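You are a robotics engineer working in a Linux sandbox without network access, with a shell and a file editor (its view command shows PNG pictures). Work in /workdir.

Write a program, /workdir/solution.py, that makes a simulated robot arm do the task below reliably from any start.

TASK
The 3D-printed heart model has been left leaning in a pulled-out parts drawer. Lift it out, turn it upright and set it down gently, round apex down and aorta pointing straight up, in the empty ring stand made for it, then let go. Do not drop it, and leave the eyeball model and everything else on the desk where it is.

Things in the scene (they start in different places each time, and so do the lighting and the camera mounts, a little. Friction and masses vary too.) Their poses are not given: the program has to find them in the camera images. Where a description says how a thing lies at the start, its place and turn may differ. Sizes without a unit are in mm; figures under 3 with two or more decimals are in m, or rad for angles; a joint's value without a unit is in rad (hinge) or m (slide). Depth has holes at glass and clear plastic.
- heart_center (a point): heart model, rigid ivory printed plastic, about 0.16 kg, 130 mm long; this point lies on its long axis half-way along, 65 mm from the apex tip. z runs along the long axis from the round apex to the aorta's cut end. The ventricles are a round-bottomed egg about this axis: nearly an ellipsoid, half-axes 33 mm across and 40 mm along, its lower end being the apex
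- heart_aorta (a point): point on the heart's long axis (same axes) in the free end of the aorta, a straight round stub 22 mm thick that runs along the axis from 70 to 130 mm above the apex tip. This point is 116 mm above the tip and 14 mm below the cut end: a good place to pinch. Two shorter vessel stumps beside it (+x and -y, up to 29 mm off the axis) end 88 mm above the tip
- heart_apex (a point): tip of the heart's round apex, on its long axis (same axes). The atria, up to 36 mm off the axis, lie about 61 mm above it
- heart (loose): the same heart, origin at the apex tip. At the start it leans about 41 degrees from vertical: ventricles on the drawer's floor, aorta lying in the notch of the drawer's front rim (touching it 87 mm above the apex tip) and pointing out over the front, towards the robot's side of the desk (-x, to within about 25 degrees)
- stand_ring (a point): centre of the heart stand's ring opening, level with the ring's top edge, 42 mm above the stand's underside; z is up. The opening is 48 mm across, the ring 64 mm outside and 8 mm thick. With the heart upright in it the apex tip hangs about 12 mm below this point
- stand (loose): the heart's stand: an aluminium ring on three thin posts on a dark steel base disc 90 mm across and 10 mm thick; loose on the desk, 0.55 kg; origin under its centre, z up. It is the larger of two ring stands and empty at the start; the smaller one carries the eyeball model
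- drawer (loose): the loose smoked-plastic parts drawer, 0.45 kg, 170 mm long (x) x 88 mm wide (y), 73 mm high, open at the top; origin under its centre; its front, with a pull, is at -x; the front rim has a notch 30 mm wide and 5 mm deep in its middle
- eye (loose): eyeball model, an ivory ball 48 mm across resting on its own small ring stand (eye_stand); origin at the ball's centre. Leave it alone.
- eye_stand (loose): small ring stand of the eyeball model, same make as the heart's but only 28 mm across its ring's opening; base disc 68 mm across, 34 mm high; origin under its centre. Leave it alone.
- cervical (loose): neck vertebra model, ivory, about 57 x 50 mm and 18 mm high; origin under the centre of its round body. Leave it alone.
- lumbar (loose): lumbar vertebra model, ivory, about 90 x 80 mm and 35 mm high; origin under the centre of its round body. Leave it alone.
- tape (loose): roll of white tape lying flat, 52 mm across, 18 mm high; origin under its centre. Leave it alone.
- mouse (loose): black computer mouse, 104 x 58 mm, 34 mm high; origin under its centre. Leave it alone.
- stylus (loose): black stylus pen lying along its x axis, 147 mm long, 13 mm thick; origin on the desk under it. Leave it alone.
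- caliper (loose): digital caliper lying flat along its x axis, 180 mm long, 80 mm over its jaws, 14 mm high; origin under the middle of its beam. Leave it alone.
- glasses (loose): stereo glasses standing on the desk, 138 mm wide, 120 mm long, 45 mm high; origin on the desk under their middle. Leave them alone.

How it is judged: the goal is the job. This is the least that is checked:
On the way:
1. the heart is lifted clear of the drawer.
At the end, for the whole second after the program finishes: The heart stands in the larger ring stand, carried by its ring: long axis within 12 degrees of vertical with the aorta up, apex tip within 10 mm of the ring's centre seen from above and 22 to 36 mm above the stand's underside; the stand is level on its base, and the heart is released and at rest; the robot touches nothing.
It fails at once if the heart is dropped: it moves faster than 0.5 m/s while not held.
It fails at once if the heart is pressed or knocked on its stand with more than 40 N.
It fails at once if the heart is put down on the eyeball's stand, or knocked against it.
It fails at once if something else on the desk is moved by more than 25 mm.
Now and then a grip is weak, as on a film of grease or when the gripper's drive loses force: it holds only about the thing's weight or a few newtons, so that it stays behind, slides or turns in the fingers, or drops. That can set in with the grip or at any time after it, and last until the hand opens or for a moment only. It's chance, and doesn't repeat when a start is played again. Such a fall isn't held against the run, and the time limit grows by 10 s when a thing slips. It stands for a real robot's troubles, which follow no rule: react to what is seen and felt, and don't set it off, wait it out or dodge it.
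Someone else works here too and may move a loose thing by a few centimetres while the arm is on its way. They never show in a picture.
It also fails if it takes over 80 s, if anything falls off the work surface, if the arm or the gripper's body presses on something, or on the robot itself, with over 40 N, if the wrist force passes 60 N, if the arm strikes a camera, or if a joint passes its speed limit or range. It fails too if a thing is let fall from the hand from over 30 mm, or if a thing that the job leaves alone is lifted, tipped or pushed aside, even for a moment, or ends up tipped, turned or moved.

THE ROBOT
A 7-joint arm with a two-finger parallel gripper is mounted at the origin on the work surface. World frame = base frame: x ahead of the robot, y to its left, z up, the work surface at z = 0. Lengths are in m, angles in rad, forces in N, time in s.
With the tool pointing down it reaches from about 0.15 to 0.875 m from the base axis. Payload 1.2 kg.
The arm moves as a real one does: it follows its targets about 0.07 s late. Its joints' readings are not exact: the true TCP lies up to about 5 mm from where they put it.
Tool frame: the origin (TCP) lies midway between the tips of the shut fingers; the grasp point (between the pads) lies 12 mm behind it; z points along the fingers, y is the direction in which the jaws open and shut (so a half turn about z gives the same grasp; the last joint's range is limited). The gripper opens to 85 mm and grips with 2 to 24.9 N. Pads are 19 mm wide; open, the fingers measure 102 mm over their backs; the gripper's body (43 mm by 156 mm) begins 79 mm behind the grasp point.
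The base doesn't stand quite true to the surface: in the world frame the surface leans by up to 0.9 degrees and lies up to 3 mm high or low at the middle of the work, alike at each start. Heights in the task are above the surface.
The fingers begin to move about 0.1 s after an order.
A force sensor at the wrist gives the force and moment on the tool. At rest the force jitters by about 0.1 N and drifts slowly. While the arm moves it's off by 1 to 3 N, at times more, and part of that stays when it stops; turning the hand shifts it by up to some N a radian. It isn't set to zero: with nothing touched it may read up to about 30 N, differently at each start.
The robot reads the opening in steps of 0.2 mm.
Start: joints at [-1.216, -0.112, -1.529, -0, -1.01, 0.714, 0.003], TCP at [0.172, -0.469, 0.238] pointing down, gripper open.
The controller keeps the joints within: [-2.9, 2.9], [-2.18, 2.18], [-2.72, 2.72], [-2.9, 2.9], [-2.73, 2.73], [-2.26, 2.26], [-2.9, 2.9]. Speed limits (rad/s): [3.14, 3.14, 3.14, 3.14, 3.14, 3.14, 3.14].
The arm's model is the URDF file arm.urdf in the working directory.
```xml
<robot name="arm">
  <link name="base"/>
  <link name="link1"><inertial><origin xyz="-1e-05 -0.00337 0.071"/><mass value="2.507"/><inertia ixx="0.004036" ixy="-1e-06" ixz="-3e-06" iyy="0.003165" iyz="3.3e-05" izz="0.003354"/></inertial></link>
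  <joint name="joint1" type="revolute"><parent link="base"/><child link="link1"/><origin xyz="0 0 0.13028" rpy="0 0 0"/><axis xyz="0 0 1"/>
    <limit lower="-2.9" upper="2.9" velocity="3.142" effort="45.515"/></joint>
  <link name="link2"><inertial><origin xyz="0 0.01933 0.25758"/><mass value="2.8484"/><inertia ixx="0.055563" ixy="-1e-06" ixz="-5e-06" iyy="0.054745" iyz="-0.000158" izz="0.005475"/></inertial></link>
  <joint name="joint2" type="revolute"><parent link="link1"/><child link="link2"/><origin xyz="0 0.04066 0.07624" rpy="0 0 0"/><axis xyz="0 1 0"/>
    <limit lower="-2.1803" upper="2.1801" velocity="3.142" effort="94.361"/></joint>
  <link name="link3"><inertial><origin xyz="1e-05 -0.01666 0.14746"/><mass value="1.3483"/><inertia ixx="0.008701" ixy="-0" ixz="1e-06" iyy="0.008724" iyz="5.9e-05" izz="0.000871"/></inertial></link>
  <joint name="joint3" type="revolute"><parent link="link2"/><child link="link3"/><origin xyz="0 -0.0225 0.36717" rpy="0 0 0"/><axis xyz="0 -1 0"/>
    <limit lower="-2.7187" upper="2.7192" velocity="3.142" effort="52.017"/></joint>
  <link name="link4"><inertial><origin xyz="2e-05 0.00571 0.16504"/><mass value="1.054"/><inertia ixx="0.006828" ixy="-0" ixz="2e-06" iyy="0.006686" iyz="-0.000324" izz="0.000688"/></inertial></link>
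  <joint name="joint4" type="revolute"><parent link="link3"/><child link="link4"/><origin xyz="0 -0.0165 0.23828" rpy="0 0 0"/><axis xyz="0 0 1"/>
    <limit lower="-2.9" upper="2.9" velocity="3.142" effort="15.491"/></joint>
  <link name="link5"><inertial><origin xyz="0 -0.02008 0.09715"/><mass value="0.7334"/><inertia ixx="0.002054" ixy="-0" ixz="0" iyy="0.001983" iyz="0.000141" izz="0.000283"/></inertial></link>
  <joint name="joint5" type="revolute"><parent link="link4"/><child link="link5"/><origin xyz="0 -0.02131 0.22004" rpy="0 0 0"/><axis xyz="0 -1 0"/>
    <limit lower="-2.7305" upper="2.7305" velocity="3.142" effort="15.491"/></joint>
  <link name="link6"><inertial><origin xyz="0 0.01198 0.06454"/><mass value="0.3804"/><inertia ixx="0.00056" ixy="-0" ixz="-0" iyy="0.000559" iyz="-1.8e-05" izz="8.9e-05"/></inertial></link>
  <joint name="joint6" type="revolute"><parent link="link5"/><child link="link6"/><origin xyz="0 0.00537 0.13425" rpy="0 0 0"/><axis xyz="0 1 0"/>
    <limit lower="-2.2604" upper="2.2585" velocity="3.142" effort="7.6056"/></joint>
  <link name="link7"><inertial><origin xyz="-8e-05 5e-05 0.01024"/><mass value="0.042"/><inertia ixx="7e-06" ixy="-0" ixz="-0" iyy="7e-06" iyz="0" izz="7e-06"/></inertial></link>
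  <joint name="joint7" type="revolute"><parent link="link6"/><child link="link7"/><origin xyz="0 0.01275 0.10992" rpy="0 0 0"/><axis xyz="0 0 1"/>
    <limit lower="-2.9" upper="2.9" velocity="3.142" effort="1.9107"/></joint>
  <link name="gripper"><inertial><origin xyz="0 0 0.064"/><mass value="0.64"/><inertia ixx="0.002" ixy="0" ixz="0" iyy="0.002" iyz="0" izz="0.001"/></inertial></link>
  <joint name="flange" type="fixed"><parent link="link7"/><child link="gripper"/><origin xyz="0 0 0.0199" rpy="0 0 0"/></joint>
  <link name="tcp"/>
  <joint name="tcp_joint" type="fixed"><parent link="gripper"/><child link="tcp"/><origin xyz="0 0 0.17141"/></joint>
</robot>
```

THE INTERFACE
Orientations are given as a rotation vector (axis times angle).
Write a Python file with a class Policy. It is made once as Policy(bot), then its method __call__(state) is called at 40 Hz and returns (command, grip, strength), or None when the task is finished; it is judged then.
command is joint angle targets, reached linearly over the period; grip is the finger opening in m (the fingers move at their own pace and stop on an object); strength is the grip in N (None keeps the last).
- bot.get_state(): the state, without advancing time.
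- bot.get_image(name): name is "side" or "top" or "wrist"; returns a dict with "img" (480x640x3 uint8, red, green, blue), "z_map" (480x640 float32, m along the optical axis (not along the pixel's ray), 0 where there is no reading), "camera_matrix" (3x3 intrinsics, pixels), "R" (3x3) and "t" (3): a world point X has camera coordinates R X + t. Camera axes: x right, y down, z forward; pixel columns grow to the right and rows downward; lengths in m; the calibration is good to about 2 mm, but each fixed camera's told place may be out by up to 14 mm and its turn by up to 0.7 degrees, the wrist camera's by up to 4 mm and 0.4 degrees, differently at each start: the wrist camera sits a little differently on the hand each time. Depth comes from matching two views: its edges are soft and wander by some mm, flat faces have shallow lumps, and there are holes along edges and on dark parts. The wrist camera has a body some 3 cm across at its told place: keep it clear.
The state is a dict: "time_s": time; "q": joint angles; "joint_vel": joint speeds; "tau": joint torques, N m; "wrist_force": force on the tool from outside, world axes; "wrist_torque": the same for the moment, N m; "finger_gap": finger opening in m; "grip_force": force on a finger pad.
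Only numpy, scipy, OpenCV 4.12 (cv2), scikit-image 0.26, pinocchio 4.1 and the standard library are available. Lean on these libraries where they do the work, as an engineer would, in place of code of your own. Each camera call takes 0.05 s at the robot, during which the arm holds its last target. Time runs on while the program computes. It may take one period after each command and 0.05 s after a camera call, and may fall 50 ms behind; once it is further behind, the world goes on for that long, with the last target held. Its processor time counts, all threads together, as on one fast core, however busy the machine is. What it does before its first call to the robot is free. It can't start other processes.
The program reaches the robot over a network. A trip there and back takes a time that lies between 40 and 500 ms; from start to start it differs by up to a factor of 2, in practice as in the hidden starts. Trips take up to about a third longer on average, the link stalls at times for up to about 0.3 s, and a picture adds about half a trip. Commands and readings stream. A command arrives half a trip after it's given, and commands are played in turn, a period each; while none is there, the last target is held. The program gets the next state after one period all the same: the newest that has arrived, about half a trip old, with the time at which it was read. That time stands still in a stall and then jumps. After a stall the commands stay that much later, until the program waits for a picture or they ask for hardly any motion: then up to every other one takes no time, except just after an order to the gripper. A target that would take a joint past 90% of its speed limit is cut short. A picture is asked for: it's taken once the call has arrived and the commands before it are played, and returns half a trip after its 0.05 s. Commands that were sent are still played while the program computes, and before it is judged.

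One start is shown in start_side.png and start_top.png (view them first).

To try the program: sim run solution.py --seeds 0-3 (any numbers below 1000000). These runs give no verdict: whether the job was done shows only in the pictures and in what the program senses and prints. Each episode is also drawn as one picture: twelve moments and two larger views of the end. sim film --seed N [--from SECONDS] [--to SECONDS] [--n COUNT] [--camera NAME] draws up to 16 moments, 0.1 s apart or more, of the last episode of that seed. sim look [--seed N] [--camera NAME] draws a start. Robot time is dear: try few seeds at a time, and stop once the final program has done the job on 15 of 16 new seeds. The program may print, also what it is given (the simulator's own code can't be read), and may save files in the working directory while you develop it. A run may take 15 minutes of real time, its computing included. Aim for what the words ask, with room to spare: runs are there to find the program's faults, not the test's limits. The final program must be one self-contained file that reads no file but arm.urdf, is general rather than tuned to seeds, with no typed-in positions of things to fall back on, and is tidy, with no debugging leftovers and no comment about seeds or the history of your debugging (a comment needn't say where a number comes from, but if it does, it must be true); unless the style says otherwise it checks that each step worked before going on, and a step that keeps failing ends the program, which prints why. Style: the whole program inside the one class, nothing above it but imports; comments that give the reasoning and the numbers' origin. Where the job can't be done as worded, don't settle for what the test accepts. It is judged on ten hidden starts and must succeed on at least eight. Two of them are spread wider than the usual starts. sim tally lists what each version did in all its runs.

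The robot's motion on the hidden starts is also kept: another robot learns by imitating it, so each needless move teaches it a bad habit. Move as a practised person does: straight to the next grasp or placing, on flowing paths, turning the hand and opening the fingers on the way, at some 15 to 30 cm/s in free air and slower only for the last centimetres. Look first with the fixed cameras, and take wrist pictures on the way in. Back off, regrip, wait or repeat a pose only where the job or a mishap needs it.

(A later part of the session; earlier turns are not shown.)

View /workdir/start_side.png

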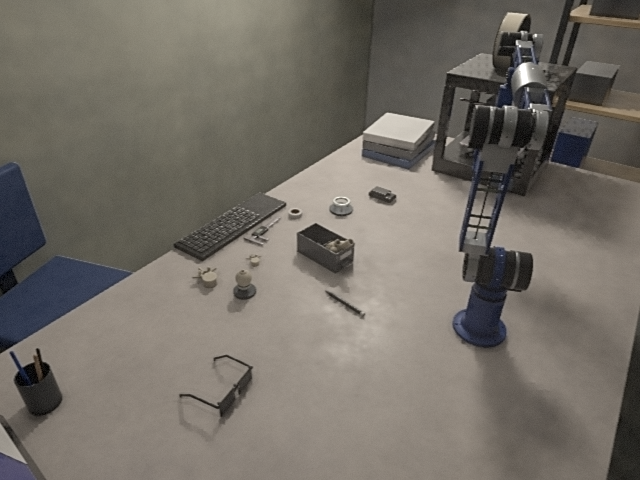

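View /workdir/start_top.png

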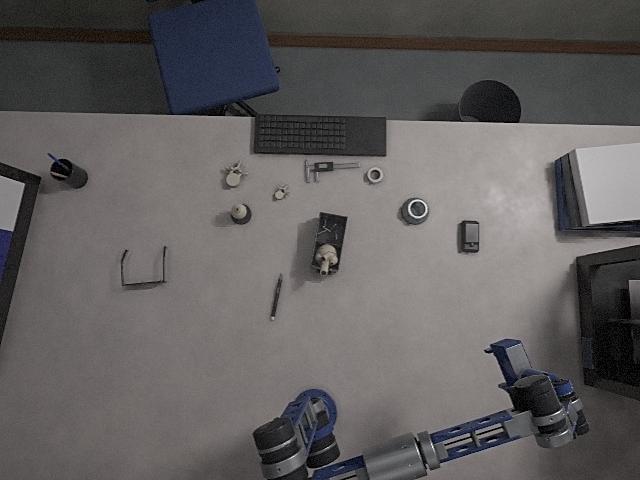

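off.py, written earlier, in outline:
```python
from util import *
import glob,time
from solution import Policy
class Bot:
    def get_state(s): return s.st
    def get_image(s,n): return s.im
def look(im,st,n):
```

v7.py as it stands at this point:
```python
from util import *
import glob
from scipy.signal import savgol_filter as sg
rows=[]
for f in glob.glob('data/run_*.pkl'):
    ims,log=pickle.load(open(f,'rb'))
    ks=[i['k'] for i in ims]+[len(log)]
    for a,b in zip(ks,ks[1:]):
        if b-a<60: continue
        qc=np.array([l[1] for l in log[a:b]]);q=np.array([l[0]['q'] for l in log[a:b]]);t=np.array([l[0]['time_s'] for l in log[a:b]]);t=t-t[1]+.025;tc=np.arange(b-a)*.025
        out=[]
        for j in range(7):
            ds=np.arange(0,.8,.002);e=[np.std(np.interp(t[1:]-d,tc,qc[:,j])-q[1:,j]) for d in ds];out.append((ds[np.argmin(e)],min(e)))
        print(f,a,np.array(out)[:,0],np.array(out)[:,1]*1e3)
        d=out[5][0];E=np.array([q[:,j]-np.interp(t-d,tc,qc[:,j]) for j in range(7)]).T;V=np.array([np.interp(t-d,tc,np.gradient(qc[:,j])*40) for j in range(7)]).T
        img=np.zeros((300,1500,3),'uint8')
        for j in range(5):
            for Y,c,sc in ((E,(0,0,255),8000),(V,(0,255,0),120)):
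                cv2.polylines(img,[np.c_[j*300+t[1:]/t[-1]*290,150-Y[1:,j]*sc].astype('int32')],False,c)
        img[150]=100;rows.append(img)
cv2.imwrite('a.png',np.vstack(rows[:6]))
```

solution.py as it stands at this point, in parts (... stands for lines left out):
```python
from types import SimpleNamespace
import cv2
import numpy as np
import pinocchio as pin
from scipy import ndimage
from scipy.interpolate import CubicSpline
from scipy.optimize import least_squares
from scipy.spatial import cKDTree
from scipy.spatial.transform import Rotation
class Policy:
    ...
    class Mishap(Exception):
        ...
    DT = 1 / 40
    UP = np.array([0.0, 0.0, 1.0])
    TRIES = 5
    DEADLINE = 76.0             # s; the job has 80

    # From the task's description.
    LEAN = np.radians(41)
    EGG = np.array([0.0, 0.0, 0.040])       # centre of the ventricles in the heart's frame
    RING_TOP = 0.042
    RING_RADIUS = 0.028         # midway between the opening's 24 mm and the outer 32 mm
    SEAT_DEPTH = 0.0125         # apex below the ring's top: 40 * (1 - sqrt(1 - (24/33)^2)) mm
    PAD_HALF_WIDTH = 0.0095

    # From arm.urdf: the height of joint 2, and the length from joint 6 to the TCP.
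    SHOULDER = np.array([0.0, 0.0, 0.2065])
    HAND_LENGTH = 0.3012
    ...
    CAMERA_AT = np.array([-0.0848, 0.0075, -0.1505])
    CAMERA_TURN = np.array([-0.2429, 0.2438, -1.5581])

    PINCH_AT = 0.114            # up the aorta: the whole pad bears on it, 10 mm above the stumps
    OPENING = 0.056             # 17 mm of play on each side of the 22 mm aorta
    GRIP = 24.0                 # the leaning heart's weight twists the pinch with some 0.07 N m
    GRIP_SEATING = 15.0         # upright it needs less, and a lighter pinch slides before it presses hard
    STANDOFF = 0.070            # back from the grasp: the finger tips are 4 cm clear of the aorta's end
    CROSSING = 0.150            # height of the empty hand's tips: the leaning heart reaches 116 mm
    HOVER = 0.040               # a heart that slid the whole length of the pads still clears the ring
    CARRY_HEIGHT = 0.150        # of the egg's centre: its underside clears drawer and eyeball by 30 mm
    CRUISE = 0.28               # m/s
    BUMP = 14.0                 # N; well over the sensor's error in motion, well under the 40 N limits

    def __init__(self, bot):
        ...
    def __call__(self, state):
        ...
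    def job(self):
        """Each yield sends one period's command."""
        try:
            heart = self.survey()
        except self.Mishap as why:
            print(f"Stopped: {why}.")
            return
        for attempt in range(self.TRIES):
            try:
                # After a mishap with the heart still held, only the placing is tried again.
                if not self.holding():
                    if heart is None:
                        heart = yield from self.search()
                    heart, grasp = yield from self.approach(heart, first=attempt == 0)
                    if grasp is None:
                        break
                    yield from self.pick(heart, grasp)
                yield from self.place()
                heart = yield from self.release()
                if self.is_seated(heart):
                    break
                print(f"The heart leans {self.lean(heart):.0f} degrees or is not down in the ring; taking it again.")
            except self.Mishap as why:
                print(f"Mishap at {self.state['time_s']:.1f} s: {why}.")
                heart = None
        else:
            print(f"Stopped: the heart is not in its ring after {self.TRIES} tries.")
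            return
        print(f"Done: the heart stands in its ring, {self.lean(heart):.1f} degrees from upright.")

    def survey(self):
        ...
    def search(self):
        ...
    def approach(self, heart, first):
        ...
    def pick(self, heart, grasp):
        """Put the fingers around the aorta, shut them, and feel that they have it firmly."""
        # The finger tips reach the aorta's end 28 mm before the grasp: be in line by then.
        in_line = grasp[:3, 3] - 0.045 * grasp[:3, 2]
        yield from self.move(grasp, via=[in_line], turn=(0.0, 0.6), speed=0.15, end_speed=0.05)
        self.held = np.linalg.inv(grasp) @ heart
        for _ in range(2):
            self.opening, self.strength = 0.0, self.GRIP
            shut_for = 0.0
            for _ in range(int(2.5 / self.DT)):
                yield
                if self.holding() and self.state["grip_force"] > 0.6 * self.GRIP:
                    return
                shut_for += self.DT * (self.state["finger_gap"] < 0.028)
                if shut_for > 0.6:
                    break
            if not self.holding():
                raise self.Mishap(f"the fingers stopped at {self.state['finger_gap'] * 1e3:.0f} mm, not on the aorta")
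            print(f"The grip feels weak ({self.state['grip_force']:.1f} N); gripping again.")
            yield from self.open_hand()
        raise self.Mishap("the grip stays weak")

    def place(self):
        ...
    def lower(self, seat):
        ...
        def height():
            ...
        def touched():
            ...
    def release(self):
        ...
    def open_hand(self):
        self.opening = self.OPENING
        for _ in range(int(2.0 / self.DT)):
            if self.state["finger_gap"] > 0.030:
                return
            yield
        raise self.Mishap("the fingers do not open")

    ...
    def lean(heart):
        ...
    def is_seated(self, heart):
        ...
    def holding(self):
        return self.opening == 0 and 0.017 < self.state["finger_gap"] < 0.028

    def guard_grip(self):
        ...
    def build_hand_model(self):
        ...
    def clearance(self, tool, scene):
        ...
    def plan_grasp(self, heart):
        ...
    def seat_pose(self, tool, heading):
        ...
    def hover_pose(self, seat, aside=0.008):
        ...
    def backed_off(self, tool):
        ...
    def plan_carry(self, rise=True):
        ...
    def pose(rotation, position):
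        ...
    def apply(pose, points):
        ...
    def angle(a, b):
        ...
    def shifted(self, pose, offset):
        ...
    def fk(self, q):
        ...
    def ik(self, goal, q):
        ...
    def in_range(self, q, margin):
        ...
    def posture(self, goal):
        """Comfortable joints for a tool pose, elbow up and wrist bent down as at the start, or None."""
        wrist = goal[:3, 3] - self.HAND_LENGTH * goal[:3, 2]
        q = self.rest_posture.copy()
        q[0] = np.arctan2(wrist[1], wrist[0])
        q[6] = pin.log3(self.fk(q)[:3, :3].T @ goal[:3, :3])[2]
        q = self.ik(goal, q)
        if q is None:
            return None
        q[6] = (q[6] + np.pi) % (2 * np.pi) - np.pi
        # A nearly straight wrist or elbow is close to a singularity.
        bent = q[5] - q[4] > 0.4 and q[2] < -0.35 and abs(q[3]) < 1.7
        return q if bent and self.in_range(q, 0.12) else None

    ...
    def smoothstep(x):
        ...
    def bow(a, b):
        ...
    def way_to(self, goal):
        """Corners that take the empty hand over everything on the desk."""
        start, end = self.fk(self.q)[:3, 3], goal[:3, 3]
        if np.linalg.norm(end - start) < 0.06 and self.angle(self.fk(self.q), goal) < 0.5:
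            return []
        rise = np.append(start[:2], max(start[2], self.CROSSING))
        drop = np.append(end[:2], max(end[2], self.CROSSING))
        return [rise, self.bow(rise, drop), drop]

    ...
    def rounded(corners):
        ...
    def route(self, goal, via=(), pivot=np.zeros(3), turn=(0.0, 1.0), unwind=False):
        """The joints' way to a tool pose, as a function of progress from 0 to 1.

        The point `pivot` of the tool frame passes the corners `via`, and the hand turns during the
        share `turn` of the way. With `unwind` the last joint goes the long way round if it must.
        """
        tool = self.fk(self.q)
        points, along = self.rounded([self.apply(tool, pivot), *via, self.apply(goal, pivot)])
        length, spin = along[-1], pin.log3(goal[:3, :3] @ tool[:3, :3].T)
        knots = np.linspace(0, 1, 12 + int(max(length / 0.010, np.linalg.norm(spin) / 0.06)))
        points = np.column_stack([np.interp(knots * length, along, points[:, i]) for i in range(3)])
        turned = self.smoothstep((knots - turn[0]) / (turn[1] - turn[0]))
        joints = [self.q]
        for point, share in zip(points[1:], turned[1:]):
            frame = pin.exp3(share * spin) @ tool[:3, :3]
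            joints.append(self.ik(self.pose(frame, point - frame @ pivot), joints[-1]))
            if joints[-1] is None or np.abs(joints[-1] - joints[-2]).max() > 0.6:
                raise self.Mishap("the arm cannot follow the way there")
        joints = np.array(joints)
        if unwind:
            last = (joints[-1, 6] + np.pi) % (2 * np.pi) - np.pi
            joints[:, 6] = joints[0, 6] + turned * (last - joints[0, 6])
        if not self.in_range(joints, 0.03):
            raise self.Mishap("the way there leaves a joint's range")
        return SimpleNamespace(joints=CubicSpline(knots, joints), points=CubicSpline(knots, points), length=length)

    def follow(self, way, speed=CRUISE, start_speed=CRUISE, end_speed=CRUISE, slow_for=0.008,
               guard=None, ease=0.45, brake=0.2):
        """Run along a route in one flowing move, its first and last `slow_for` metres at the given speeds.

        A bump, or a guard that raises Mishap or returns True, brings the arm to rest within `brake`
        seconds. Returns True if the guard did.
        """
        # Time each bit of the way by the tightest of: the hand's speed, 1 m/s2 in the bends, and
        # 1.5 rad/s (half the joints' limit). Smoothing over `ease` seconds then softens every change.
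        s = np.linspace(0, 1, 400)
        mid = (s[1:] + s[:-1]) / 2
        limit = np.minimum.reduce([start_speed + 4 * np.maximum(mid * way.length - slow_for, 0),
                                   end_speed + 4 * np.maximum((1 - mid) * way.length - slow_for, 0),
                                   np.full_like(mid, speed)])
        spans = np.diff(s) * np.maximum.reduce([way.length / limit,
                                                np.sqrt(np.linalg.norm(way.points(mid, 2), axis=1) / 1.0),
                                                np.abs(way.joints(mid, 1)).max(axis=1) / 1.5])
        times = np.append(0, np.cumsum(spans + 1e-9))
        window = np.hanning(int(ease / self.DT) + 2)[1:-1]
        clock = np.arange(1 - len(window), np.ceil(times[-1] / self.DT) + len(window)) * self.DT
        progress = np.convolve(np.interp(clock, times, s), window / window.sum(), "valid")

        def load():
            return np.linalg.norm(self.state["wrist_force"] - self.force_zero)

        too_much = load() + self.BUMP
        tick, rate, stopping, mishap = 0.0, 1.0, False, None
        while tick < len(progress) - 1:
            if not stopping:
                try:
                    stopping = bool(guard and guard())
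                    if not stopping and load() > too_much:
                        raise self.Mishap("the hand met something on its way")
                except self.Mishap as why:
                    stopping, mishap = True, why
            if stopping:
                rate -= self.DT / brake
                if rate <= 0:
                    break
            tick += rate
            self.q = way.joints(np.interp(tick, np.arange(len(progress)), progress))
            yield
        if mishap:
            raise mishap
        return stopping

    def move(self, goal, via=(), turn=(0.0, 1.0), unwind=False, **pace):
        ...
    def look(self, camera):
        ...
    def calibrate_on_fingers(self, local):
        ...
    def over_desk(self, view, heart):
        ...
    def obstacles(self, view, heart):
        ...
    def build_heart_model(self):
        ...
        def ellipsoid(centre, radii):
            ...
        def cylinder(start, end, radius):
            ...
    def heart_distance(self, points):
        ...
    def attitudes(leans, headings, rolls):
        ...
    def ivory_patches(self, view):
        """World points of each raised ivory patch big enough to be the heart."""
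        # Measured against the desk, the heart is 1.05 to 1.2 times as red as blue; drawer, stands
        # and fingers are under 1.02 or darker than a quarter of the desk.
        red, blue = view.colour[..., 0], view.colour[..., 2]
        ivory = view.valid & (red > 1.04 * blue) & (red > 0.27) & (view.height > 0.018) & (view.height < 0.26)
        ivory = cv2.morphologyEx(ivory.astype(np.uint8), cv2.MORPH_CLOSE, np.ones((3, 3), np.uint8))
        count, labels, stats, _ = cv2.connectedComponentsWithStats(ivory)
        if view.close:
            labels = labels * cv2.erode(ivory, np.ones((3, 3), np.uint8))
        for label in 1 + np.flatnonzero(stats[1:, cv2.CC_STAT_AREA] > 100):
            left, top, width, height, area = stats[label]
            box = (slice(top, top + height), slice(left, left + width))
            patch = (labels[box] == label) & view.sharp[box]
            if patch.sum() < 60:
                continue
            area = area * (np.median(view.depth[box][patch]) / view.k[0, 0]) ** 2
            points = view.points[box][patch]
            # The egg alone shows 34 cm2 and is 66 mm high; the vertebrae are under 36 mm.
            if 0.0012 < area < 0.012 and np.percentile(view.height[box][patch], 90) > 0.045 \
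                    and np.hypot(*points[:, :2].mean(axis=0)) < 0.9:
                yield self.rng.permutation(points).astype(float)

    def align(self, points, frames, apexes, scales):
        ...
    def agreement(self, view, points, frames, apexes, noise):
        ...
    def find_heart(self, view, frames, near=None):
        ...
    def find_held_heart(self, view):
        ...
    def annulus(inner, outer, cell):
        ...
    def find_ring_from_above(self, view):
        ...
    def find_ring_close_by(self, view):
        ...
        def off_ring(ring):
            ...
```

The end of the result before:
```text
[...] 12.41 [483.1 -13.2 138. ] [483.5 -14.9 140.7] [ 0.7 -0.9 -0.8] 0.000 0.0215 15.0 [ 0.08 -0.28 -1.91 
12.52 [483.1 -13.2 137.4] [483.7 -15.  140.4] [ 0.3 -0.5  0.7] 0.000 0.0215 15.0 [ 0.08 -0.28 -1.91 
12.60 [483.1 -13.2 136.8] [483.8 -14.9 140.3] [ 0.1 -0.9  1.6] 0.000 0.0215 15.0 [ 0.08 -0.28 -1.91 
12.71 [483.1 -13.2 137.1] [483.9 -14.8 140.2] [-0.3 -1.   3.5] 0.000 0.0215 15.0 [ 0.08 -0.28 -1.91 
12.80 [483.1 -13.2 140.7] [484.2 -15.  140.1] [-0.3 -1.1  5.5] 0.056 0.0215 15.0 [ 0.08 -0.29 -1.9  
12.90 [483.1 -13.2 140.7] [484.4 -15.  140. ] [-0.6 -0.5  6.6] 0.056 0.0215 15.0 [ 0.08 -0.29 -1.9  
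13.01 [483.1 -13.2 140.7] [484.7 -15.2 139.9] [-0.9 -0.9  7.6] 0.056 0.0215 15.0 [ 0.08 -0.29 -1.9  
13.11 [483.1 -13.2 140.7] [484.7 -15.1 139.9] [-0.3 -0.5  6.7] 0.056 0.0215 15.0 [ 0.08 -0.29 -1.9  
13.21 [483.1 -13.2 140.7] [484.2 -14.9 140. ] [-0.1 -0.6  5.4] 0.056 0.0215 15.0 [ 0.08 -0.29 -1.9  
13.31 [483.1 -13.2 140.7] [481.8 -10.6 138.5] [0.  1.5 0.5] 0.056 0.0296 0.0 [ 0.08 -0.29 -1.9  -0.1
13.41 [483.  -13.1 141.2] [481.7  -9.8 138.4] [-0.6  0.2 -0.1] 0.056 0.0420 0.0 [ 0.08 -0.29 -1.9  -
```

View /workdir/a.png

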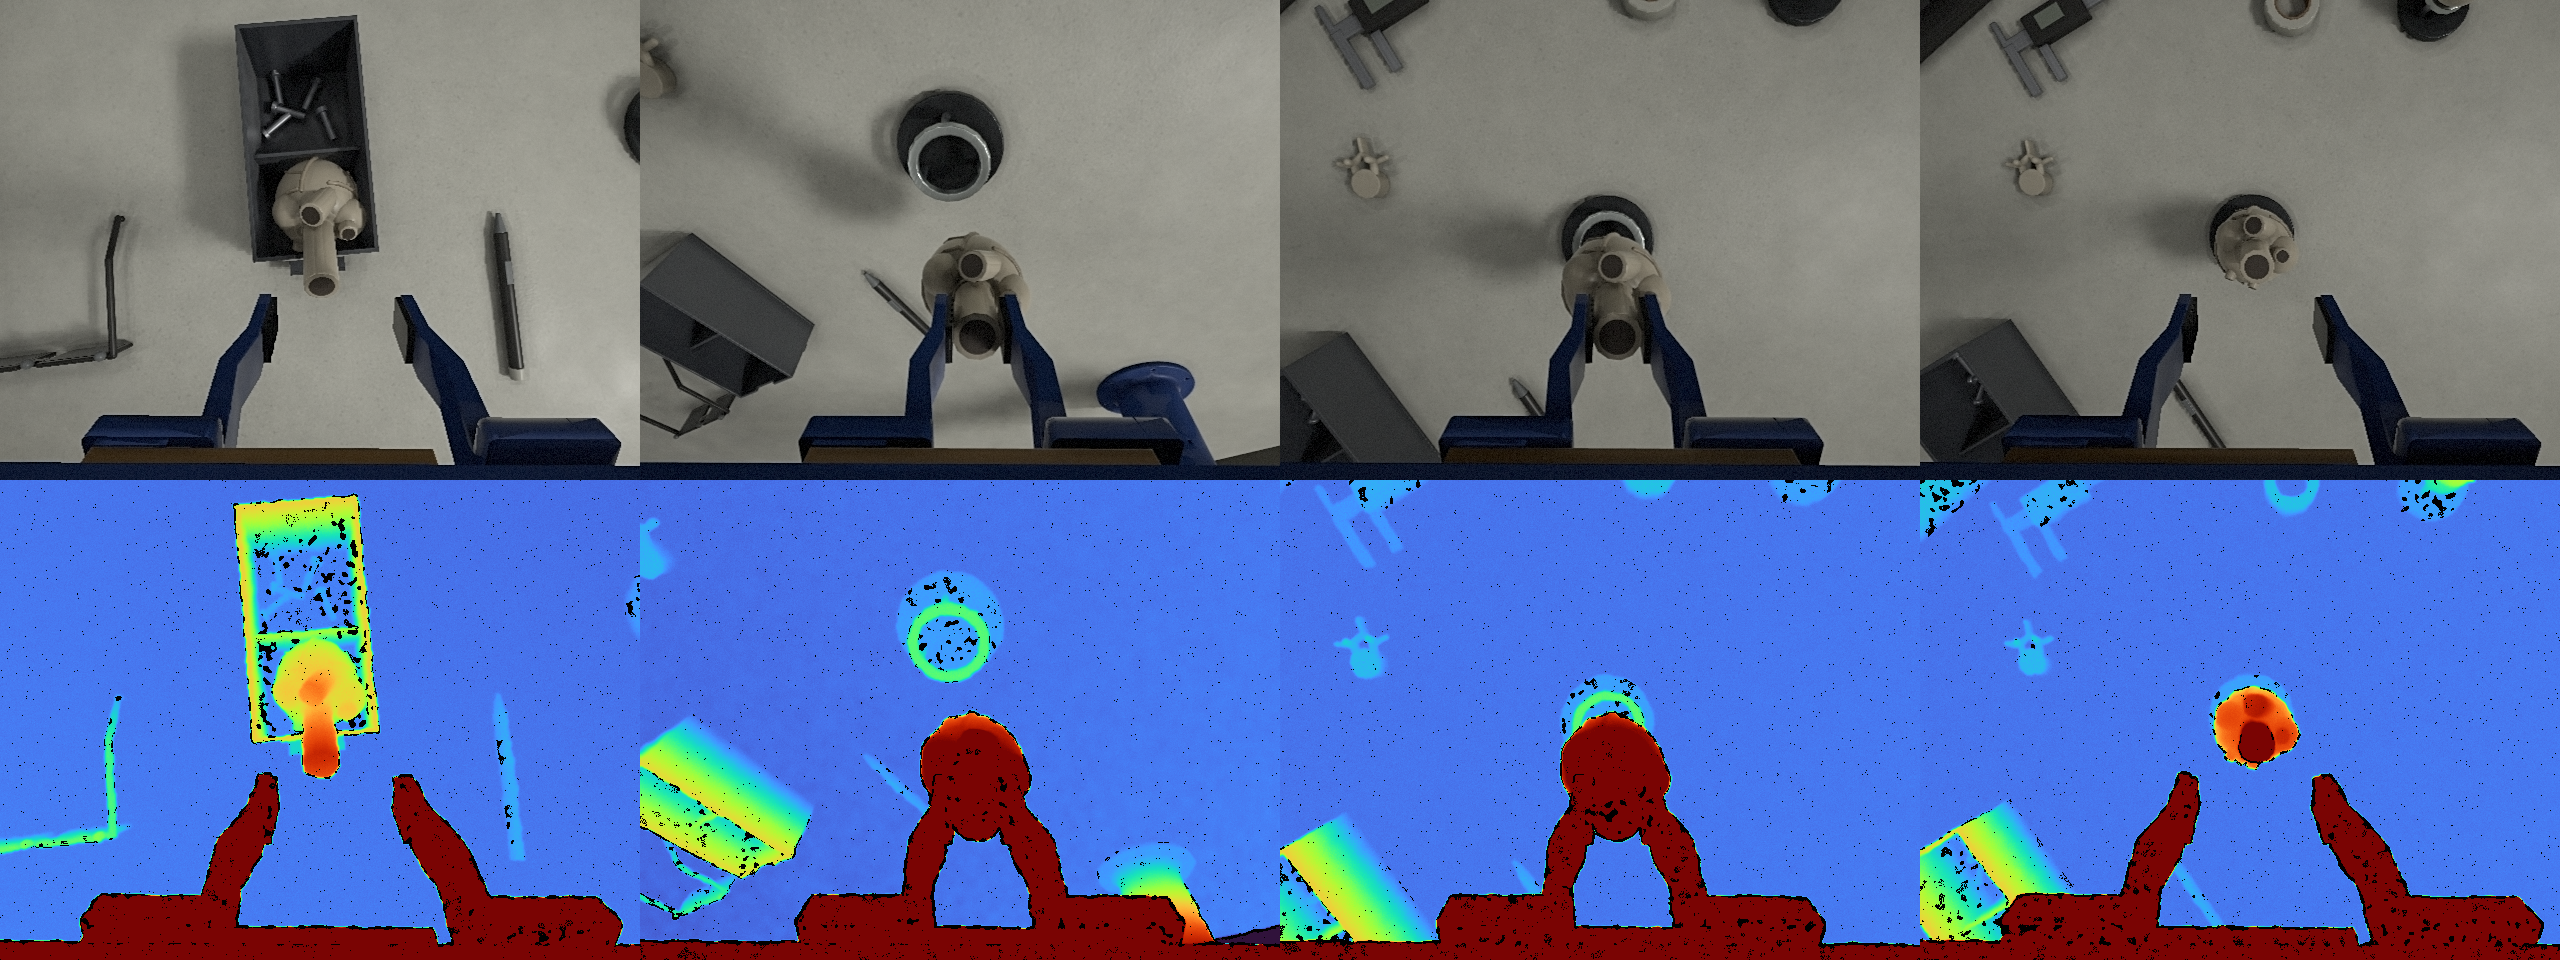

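```bash
cd /workdir; cat > edit2.py <<'E'
s=open('solution.py').read()
def rep(a,b):
    global s
    assert s.count(a)==1,a
    s=s.replace(a,b)
rep("TRIES = 5","TRIES = 6")
rep("CROSSING = 0.150            # height of the empty hand's tips: the leaning heart reaches 116 mm","CROSSING = 0.180            # height of the empty hand's tips: the heart in its ring reaches 160 mm")
rep('''                        heart = yield from self.search()
''','''                        heart = yield from self.search()
                        if self.scene.close and self.is_seated(heart):
                            break
''')
rep('''                yield
                if self.holding() and self.state["grip_force"] > 0.6 * self.GRIP:
                    return
                shut_for += self.DT * (self.state["finger_gap"] < 0.028)
                if shut_for > 0.6:
                    break
            if not self.holding():
                raise self.Mishap(f"the fingers stopped at {self.state['finger_gap'] * 1e3:.0f} mm, not on the aorta")
            print(f"The grip feels weak ({self.state['grip_force']:.1f} N); gripping again.")
            yield from self.open_hand()
''','''                yield
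                gap, force = self.state["finger_gap"], self.state["grip_force"]
                on_aorta = abs(gap - self.AORTA) < 0.004
                if on_aorta and force > 0.6 * self.GRIP:
                    return
                shut_for += self.DT * (gap < self.AORTA + 0.004)
                if shut_for > 0.6:
                    break
            yield from self.open_hand()
            if not on_aorta:
                raise self.Mishap(f"the fingers stopped at {gap * 1e3:.0f} mm, not on the aorta")
            print(f"The grip feels weak ({force:.1f} N); gripping again.")
''')
rep('''        return self.opening == 0 and 0.017 < self.state["finger_gap"] < 0.028''','''        """Wide bounds: a heart that has slid to the pads' edge is still held, and must not be let go."""
        return self.opening == 0 and 0.008 < self.state["finger_gap"] < 0.032''')
rep('''            if self.state["finger_gap"] > 0.030:
                return''','''            if self.state["finger_gap"] > self.AORTA + 0.008:
                return''')
rep('''    RING_TOP = 0.042
''','''    AORTA = 0.022               # its thickness
    RING_TOP = 0.042
''')
rep('''        drop = np.append(end[:2], max(end[2], self.CROSSING))
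''','''        drop = end - 0.03 * goal[:3, 2]
        drop[2] = max(drop[2], self.CROSSING)
''')
rep('''        q = self.rest_posture.copy()
''','''        if np.hypot(*wrist[:2]) < 0.16:     # too near the robot's own column
            return None
        q = self.rest_posture.copy()
''')
rep('''        return SimpleNamespace(joints=CubicSpline(knots, joints), points=CubicSpline(knots, points), length=length)''',
'''        return SimpleNamespace(joints=CubicSpline(knots, joints), points=CubicSpline(knots, points), length=length,
                               turned=CubicSpline(knots, turned * np.linalg.norm(spin)))''')
rep('''        # Time each bit of the way by the tightest of: the hand's speed, 1 m/s2 in the bends, and
        # 1.5 rad/s (half the joints' limit). Smoothing over `ease` seconds then softens every change.
''','''        # Time each bit of the way by the tightest of: the hand's speed, 1 m/s2 in the bends, 1.2 rad/s
        # of turning, and 1.5 rad/s at the joints (half their limit). Smoothing over `ease` seconds
        # then softens every change of speed.
''')
rep('''                                                np.abs(way.joints(mid, 1))''','''                                                np.abs(way.turned(mid, 1)) / 1.2,
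                                                np.abs(way.joints(mid, 1))''')
rep('''                yield self.rng.permutation(points).astype(float)''','''                # Another ivory model may touch the heart's outline from behind; it lies further off.
                points = points[np.linalg.norm(points - np.median(points, axis=0), axis=1) < 0.095]
                yield self.rng.permutation(points).astype(float)''')
open('solution.py','w').write(s)
E
python edit2.py
cat > grab3.py <<'E'
import pickle
class Policy:
    def __init__(s,bot):
        im=bot.get_image('top');st=bot.get_state()
        pickle.dump((im,st),open('data/top_%d.pkl'%(abs(im['t'][0])*1e6),'wb'))
    def __call__(s,st): return None
E
sim run grab3.py --seeds 100-129 | tail -1
cat > v8.py <<'E'
from off import *
from scipy import ndimage
tiles=[]
oa=p.agreement
def ag(*a):
    r=oa(*a)
    if len(a[1])>120: S.append(round(r.max(),2))
    return r
p.agreement=ag
L=[pickle.load(open(f,'rb')) for f in sorted(glob.glob('data/top_*'))]
for f in sorted(glob.glob('data/run_*')):
    im=pickle.load(open(f,'rb'))[0][0];L.append((im,im['st']))
for im,st in L:
    S=[];v=look(im,st,'top');r=p.find_ring_from_above(v);H=p.find_heart(v,p.attitudes([p.LEAN],12,1))
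    info=None;t=np.zeros((60,120,3),'uint8')
    if r is not None:
        u,w=proj(im,r+[0,0,np.r_[r[:2],1]@v.desk]).round().astype(int);cell=1.41/449;g=v.colour.mean(2);h=np.where(v.valid,v.height,.02).astype('f')
        rim,mid=p.annulus(.025,.031,cell),p.annulus(0,.015,cell);info=np.array([cv2.filter2D(a,-1,k)[w,u] for a in (g,h) for k in (rim,mid)]+[ndimage.maximum_filter(cv2.blur(h,(3,3)),19)[w,u]])
        t[:,:60]=im['img'][w-30:w+30,u-30:u+30,::-1]
    if H is not None:
        o=im['img'][...,::-1].copy();a,b_=proj(im,p.apply(H,np.array([[0,0,.04],[0,0,.13]]))).round().astype(int);cv2.line(o,a,b_,(0,0,255));u,w=a;t[:,60:]=o[w-30:w+30,u-30:u+30]
    tiles.append(t);print(r if r is None else r[:2],info,desc(H),S)
while len(tiles)%6:tiles.append(t*0)
cv2.imwrite('a.png',cv2.resize(np.vstack([np.hstack(tiles[j:j+6]) for j in range(0,len(tiles),6)]),None,fx=2.5,fy=2.5))
E
python v8.py
```

View /workdir/a.png

```text
30 run
[ 0.6166 -0.2818] [0.7571 0.223  0.0299 0.0124 0.0341] (array([524.8, 335.7,  97.6]), array([44.1,  2.6,  1.9])) [np.float64(0.12), np.float64(0.74)]
[ 0.59   -0.3852] [0.8338 0.4098 0.0293 0.0127 0.0338] (array([438.4, 245.2, 107.2]), array([39.9, -9.5,  1. ])) [np.float64(0.07), np.float64(0.75)]
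[ 0.5253 -0.0474] [1.05   0.375  0.0286 0.009  0.032 ] (array([366.2, 265.4,  92.1]), array([42.4,  2.4,  5.7])) [np.float64(0.1), np.float64(0.62)]
[ 0.6697 -0.0168] [1.0436 0.3523 0.0251 0.0098 0.0338] (array([ 600.2, -193.7,   96.1]), array([ 42.3, -22.3,   8.3])) [np.float64(0.77), np.float64(0.02)]
[0.4965 0.0466] [0.7834 0.2524 0.0263 0.0101 0.0334] (array([ 487.2, -321. ,   95.6]), array([ 40.4, -12.2,   1.1])) [np.float64(0.17), np.float64(0.8)]
[0.6262 0.2327] [0.8849 0.3876 0.0258 0.0076 0.0326] (array([542.8, -40.8,  98.7]), array([ 42.7, -36.7,   1.6])) [np.float64(0.04), np.float64(0.76)]
[0.6058 0.0457] [1.0036 0.3546 0.0295 0.0094 0.0318] (array([386.2, 313.8, 101. ]), array([41.6, 27.6, -6.6])) [np.float64(-0.06), np.float64(0.78)]
[ 0.5224 -0.2179] [1.0326 0.3394 0.0279 0.0083 0.0309] (array([ 557.8, -104.4,   85.3]), array([ 46.1, -17.8,   7.7])) [np.float64(0.78), np.float64(0.01)]
[ 0.6295 -0.3564] [0.9197 0.2771 0.0295 0.0093 0.0352] (array([545.9, 165.7,  90.5]), array([45.4, -6.2, -4.4])) [np.float64(0.8), np.float64(0.08)]
[0.6954 0.0794] [0.4387 0.1544 0.0242 0.0122 0.0552] (array([541. ,  93.2,  87.5]), array([ 44.2, -17.4,  -0.4])) [np.float64(0.72), np.float64(0.05)]
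[ 0.5708 -0.3489] [0.7226 0.1936 0.0286 0.0126 0.0341] (array([426.6, 387.1,  92. ]), array([ 39.6, -12.7,  -5.4])) [np.float64(0.04), np.float64(0.71)]
[0.6372 0.2901] [0.6744 0.4409 0.0242 0.0105 0.052 ] (array([478.2, 254.6,  92.3]), array([44.4, -1.4, -7.5])) [np.float64(0.75)]
[ 0.6192 -0.2706] [1.055  0.4466 0.026  0.0099 0.0304] (array([403.8, 396.7,  91.6]), array([ 41.1, -24.3,   3.1])) [np.float64(0.18), np.float64(0.78)]
[ 0.5232 -0.1983] [0.5298 0.3679 0.0256 0.008  0.0482] (array([ 366.7, -199. ,  107.2]), array([ 42.7, -13.6,   2.2])) [np.float64(-0.02), np.float64(0.85)]
[0.5125 0.4314] [0.6363 0.2229 0.0285 0.0082 0.0332] (array([ 545.8, -264.3,   92. ]), array([ 42. ,  -5.5, -10.6])) [np.float64(0.06), np.float64(0.86)]
[ 0.5232 -0.2749] [0.953  0.3276 0.03   0.0101 0.034 ] (array([427.5, 388.9,  87.5]), array([42.3, 12.3, -5.5])) [np.float64(-0.03), np.float64(0.75)]
[ 0.5149 -0.3078] [0.5136 0.1577 0.0255 0.0059 0.0501] (array([ 367.5, -252.9,   96.2]), array([ 39.3, -31.3,  -2.9])) [np.float64(0.11), np.float64(0.74)]
[0.5432 0.081 ] [0.5016 0.3649 0.0191 0.0045 0.0416] (array([435.2, 102.5,  90.2]), array([ 39.6, -25.5,   1.5])) [np.float64(0.13), np.float64(0.82)]
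[0.5268 0.373 ] [0.9687 0.4071 0.0284 0.0103 0.0344] (array([436.8, -13.6,  89.4]), array([44.4,  7.4,  7.6])) [np.float64(0.03), np.float64(0.77)]
[0.4824 0.2061] [1.0652 0.3976 0.0287 0.0097 0.0333] (array([ 481.6, -241. ,   83.5]), array([43.7, -1.3,  0.3])) [np.float64(0.1), np.float64(0.82)]
[0.5454 0.2355] [0.6016 0.1958 0.03   0.011  0.0315] (array([ 538.7, -234.3,  100.4]), array([41.4, 10.8, -5.1])) [np.float64(0.84), np.float64(0.2)]
[0.5764 0.291 ] [0.8348 0.2547 0.0282 0.0111 0.0355] (array([ 557.4, -286. ,   93.8]), array([41.4,  8. ,  8.6])) [np.float64(0.78), np.float64(0.15)]
[ 0.5122 -0.2766] [0.899  0.4469 0.0278 0.0093 0.0337] (array([396. , 359.1,  94.6]), array([38.6, 12.2,  5.7])) [np.float64(0.01), np.float64(0.65)]
[0.5629 0.0415] [0.7587 0.2807 0.0297 0.0122 0.0347] (array([ 533.5, -351.6,   97.1]), array([44. ,  0.4, -3.9])) [np.float64(0.81), np.float64(-0.04)]
[ 0.5293 -0.3793] [0.8733 0.256  0.0318 0.0125 0.0353] (array([551.2, -21.9,  95.1]), array([ 41.8, -22.7, -13.2])) [np.float64(0.69), np.float64(-0.1)]
[ 0.4568 -0.362 ] [0.8916 0.3241 0.0312 0.0105 0.0355] (array([454.7, 249. ,  89.2]), array([40.9, 26.5,  3.7])) [np.float64(0.05), np.float64(0.69)]
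[0.5059 0.2372] [0.9957 0.3617 0.0301 0.0095 0.0353] (array([ 405.4, -272.7,   98. ]), array([ 40.3, -28.7,  -7. ])) [np.float64(0.04), np.float64(0.74)]
[ 0.6367 -0.1447] [0.9016 0.3941 0.0295 0.0102 0.0322] (array([ 361.5, -375.5,  101.6]), array([41.6, -6. , -2.7])) [np.float64(0.0), np.float64(0.76)]
[ 0.4604 -0.3586] [0.8416 0.2493 0.0288 0.0137 0.0342] (array([422.2, -16. ,  87.7]), array([ 41.4, -19.4, -15.5])) [np.float64(0.02), np.float64(0.73)]
[ 0.529  -0.0015] [0.9201 0.3748 0.0306 0.0105 0.0321] (array([365.6, 314.6,  87.5]), array([36.9, 26.8, -5.4])) [np.float64(-0.0), np.float64(0.73)]
[0.4094 0.0825] [0.6986 0.2294 0.0253 0.0073 0.0327] (array([391.6, 250.3,  86.4]), array([ 43.6, -27.6,  -3.7])) [np.float64(0.06), np.float64(0.76)]
[ 0.7049 -0.0146] [0.8985 0.2962 0.0249 0.0093 0.0332] (array([ 440.3, -296.4,   91.2]), array([ 42.3, -15.5,  -2.5])) [np.float64(-0.04), np.float64(0.8)]
[0.5981 0.3878] [0.7004 0.2382 0.026  0.0111 0.0347] (array([551.5, 129.8,  81.2]), array([44.2,  4.2, 12.2])) [np.float64(0.65), np.float64(-0.01)]
[ 0.4682 -0.0336] [0.8673 0.1962 0.0269 0.0094 0.0309] (array([413. , 312.2, 100.9]), array([ 40.2, -12. , -11.5])) [np.float64(0.07), np.float64(0.81)]
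[ 0.5726 -0.2593] [0.6455 0.1772 0.0272 0.0064 0.03  ] (array([378. , 335.8,  89.2]), array([42. , -1.6, -3.6])) [np.float64(0.34), np.float64(0.71)]
[ 0.5641 -0.2838] [0.8649 0.2363 0.0305 0.0122 0.0358] (array([527.2, 118. ,  94.7]), array([ 41.2, -11.9,  -1.6])) [np.float64(0.8), np.float64(0.16)]
[ 0.5499 -0.3084] [0.8677 0.3393 0.0296 0.0115 0.0323] (array([502.4,  42.3,  82.8]), array([ 41.5,  -2.4, -13.3])) [np.float64(-0.15), np.float64(0.79)]
[ 0.4838 -0.0849] [0.7577 0.1889 0.0285 0.0113 0.0327] (array([ 550.3, -251.1,   98.3]), array([ 42. , -35.5, -13.9])) [np.float64(0.81), np.float64(-0.03)]
[0.4703 0.3562] [1.056  0.3683 0.0273 0.0072 0.031 ] (array([509.3, -44.3,  95. ]), array([44.8, 19.9,  0.6])) [np.float64(0.04), np.float64(0.78)]
[ 0.5758 -0.3295] [0.7298 0.2218 0.0286 0.0079 0.0329] (array([531.7,  34.8,  88.8]), array([42.7, -9.6, -3.5])) [np.float64(0.05), np.float64(0.81)]
[ 0.5662 -0.3094] [0.8465 0.4376 0.0286 0.0105 0.0375] (array([418.6, 220. ,  94.5]), array([ 40.9,   9.6, -20.8])) [np.float64(-0.19), np.float64(0.79)]
[ 0.5067 -0.353 ] [0.8819 0.2947 0.0296 0.0093 0.0322] (array([450.1, -63.8,  96.1]), array([ 42.4, -43.1,   2.5])) [np.float64(0.06), np.float64(0.59)]
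```

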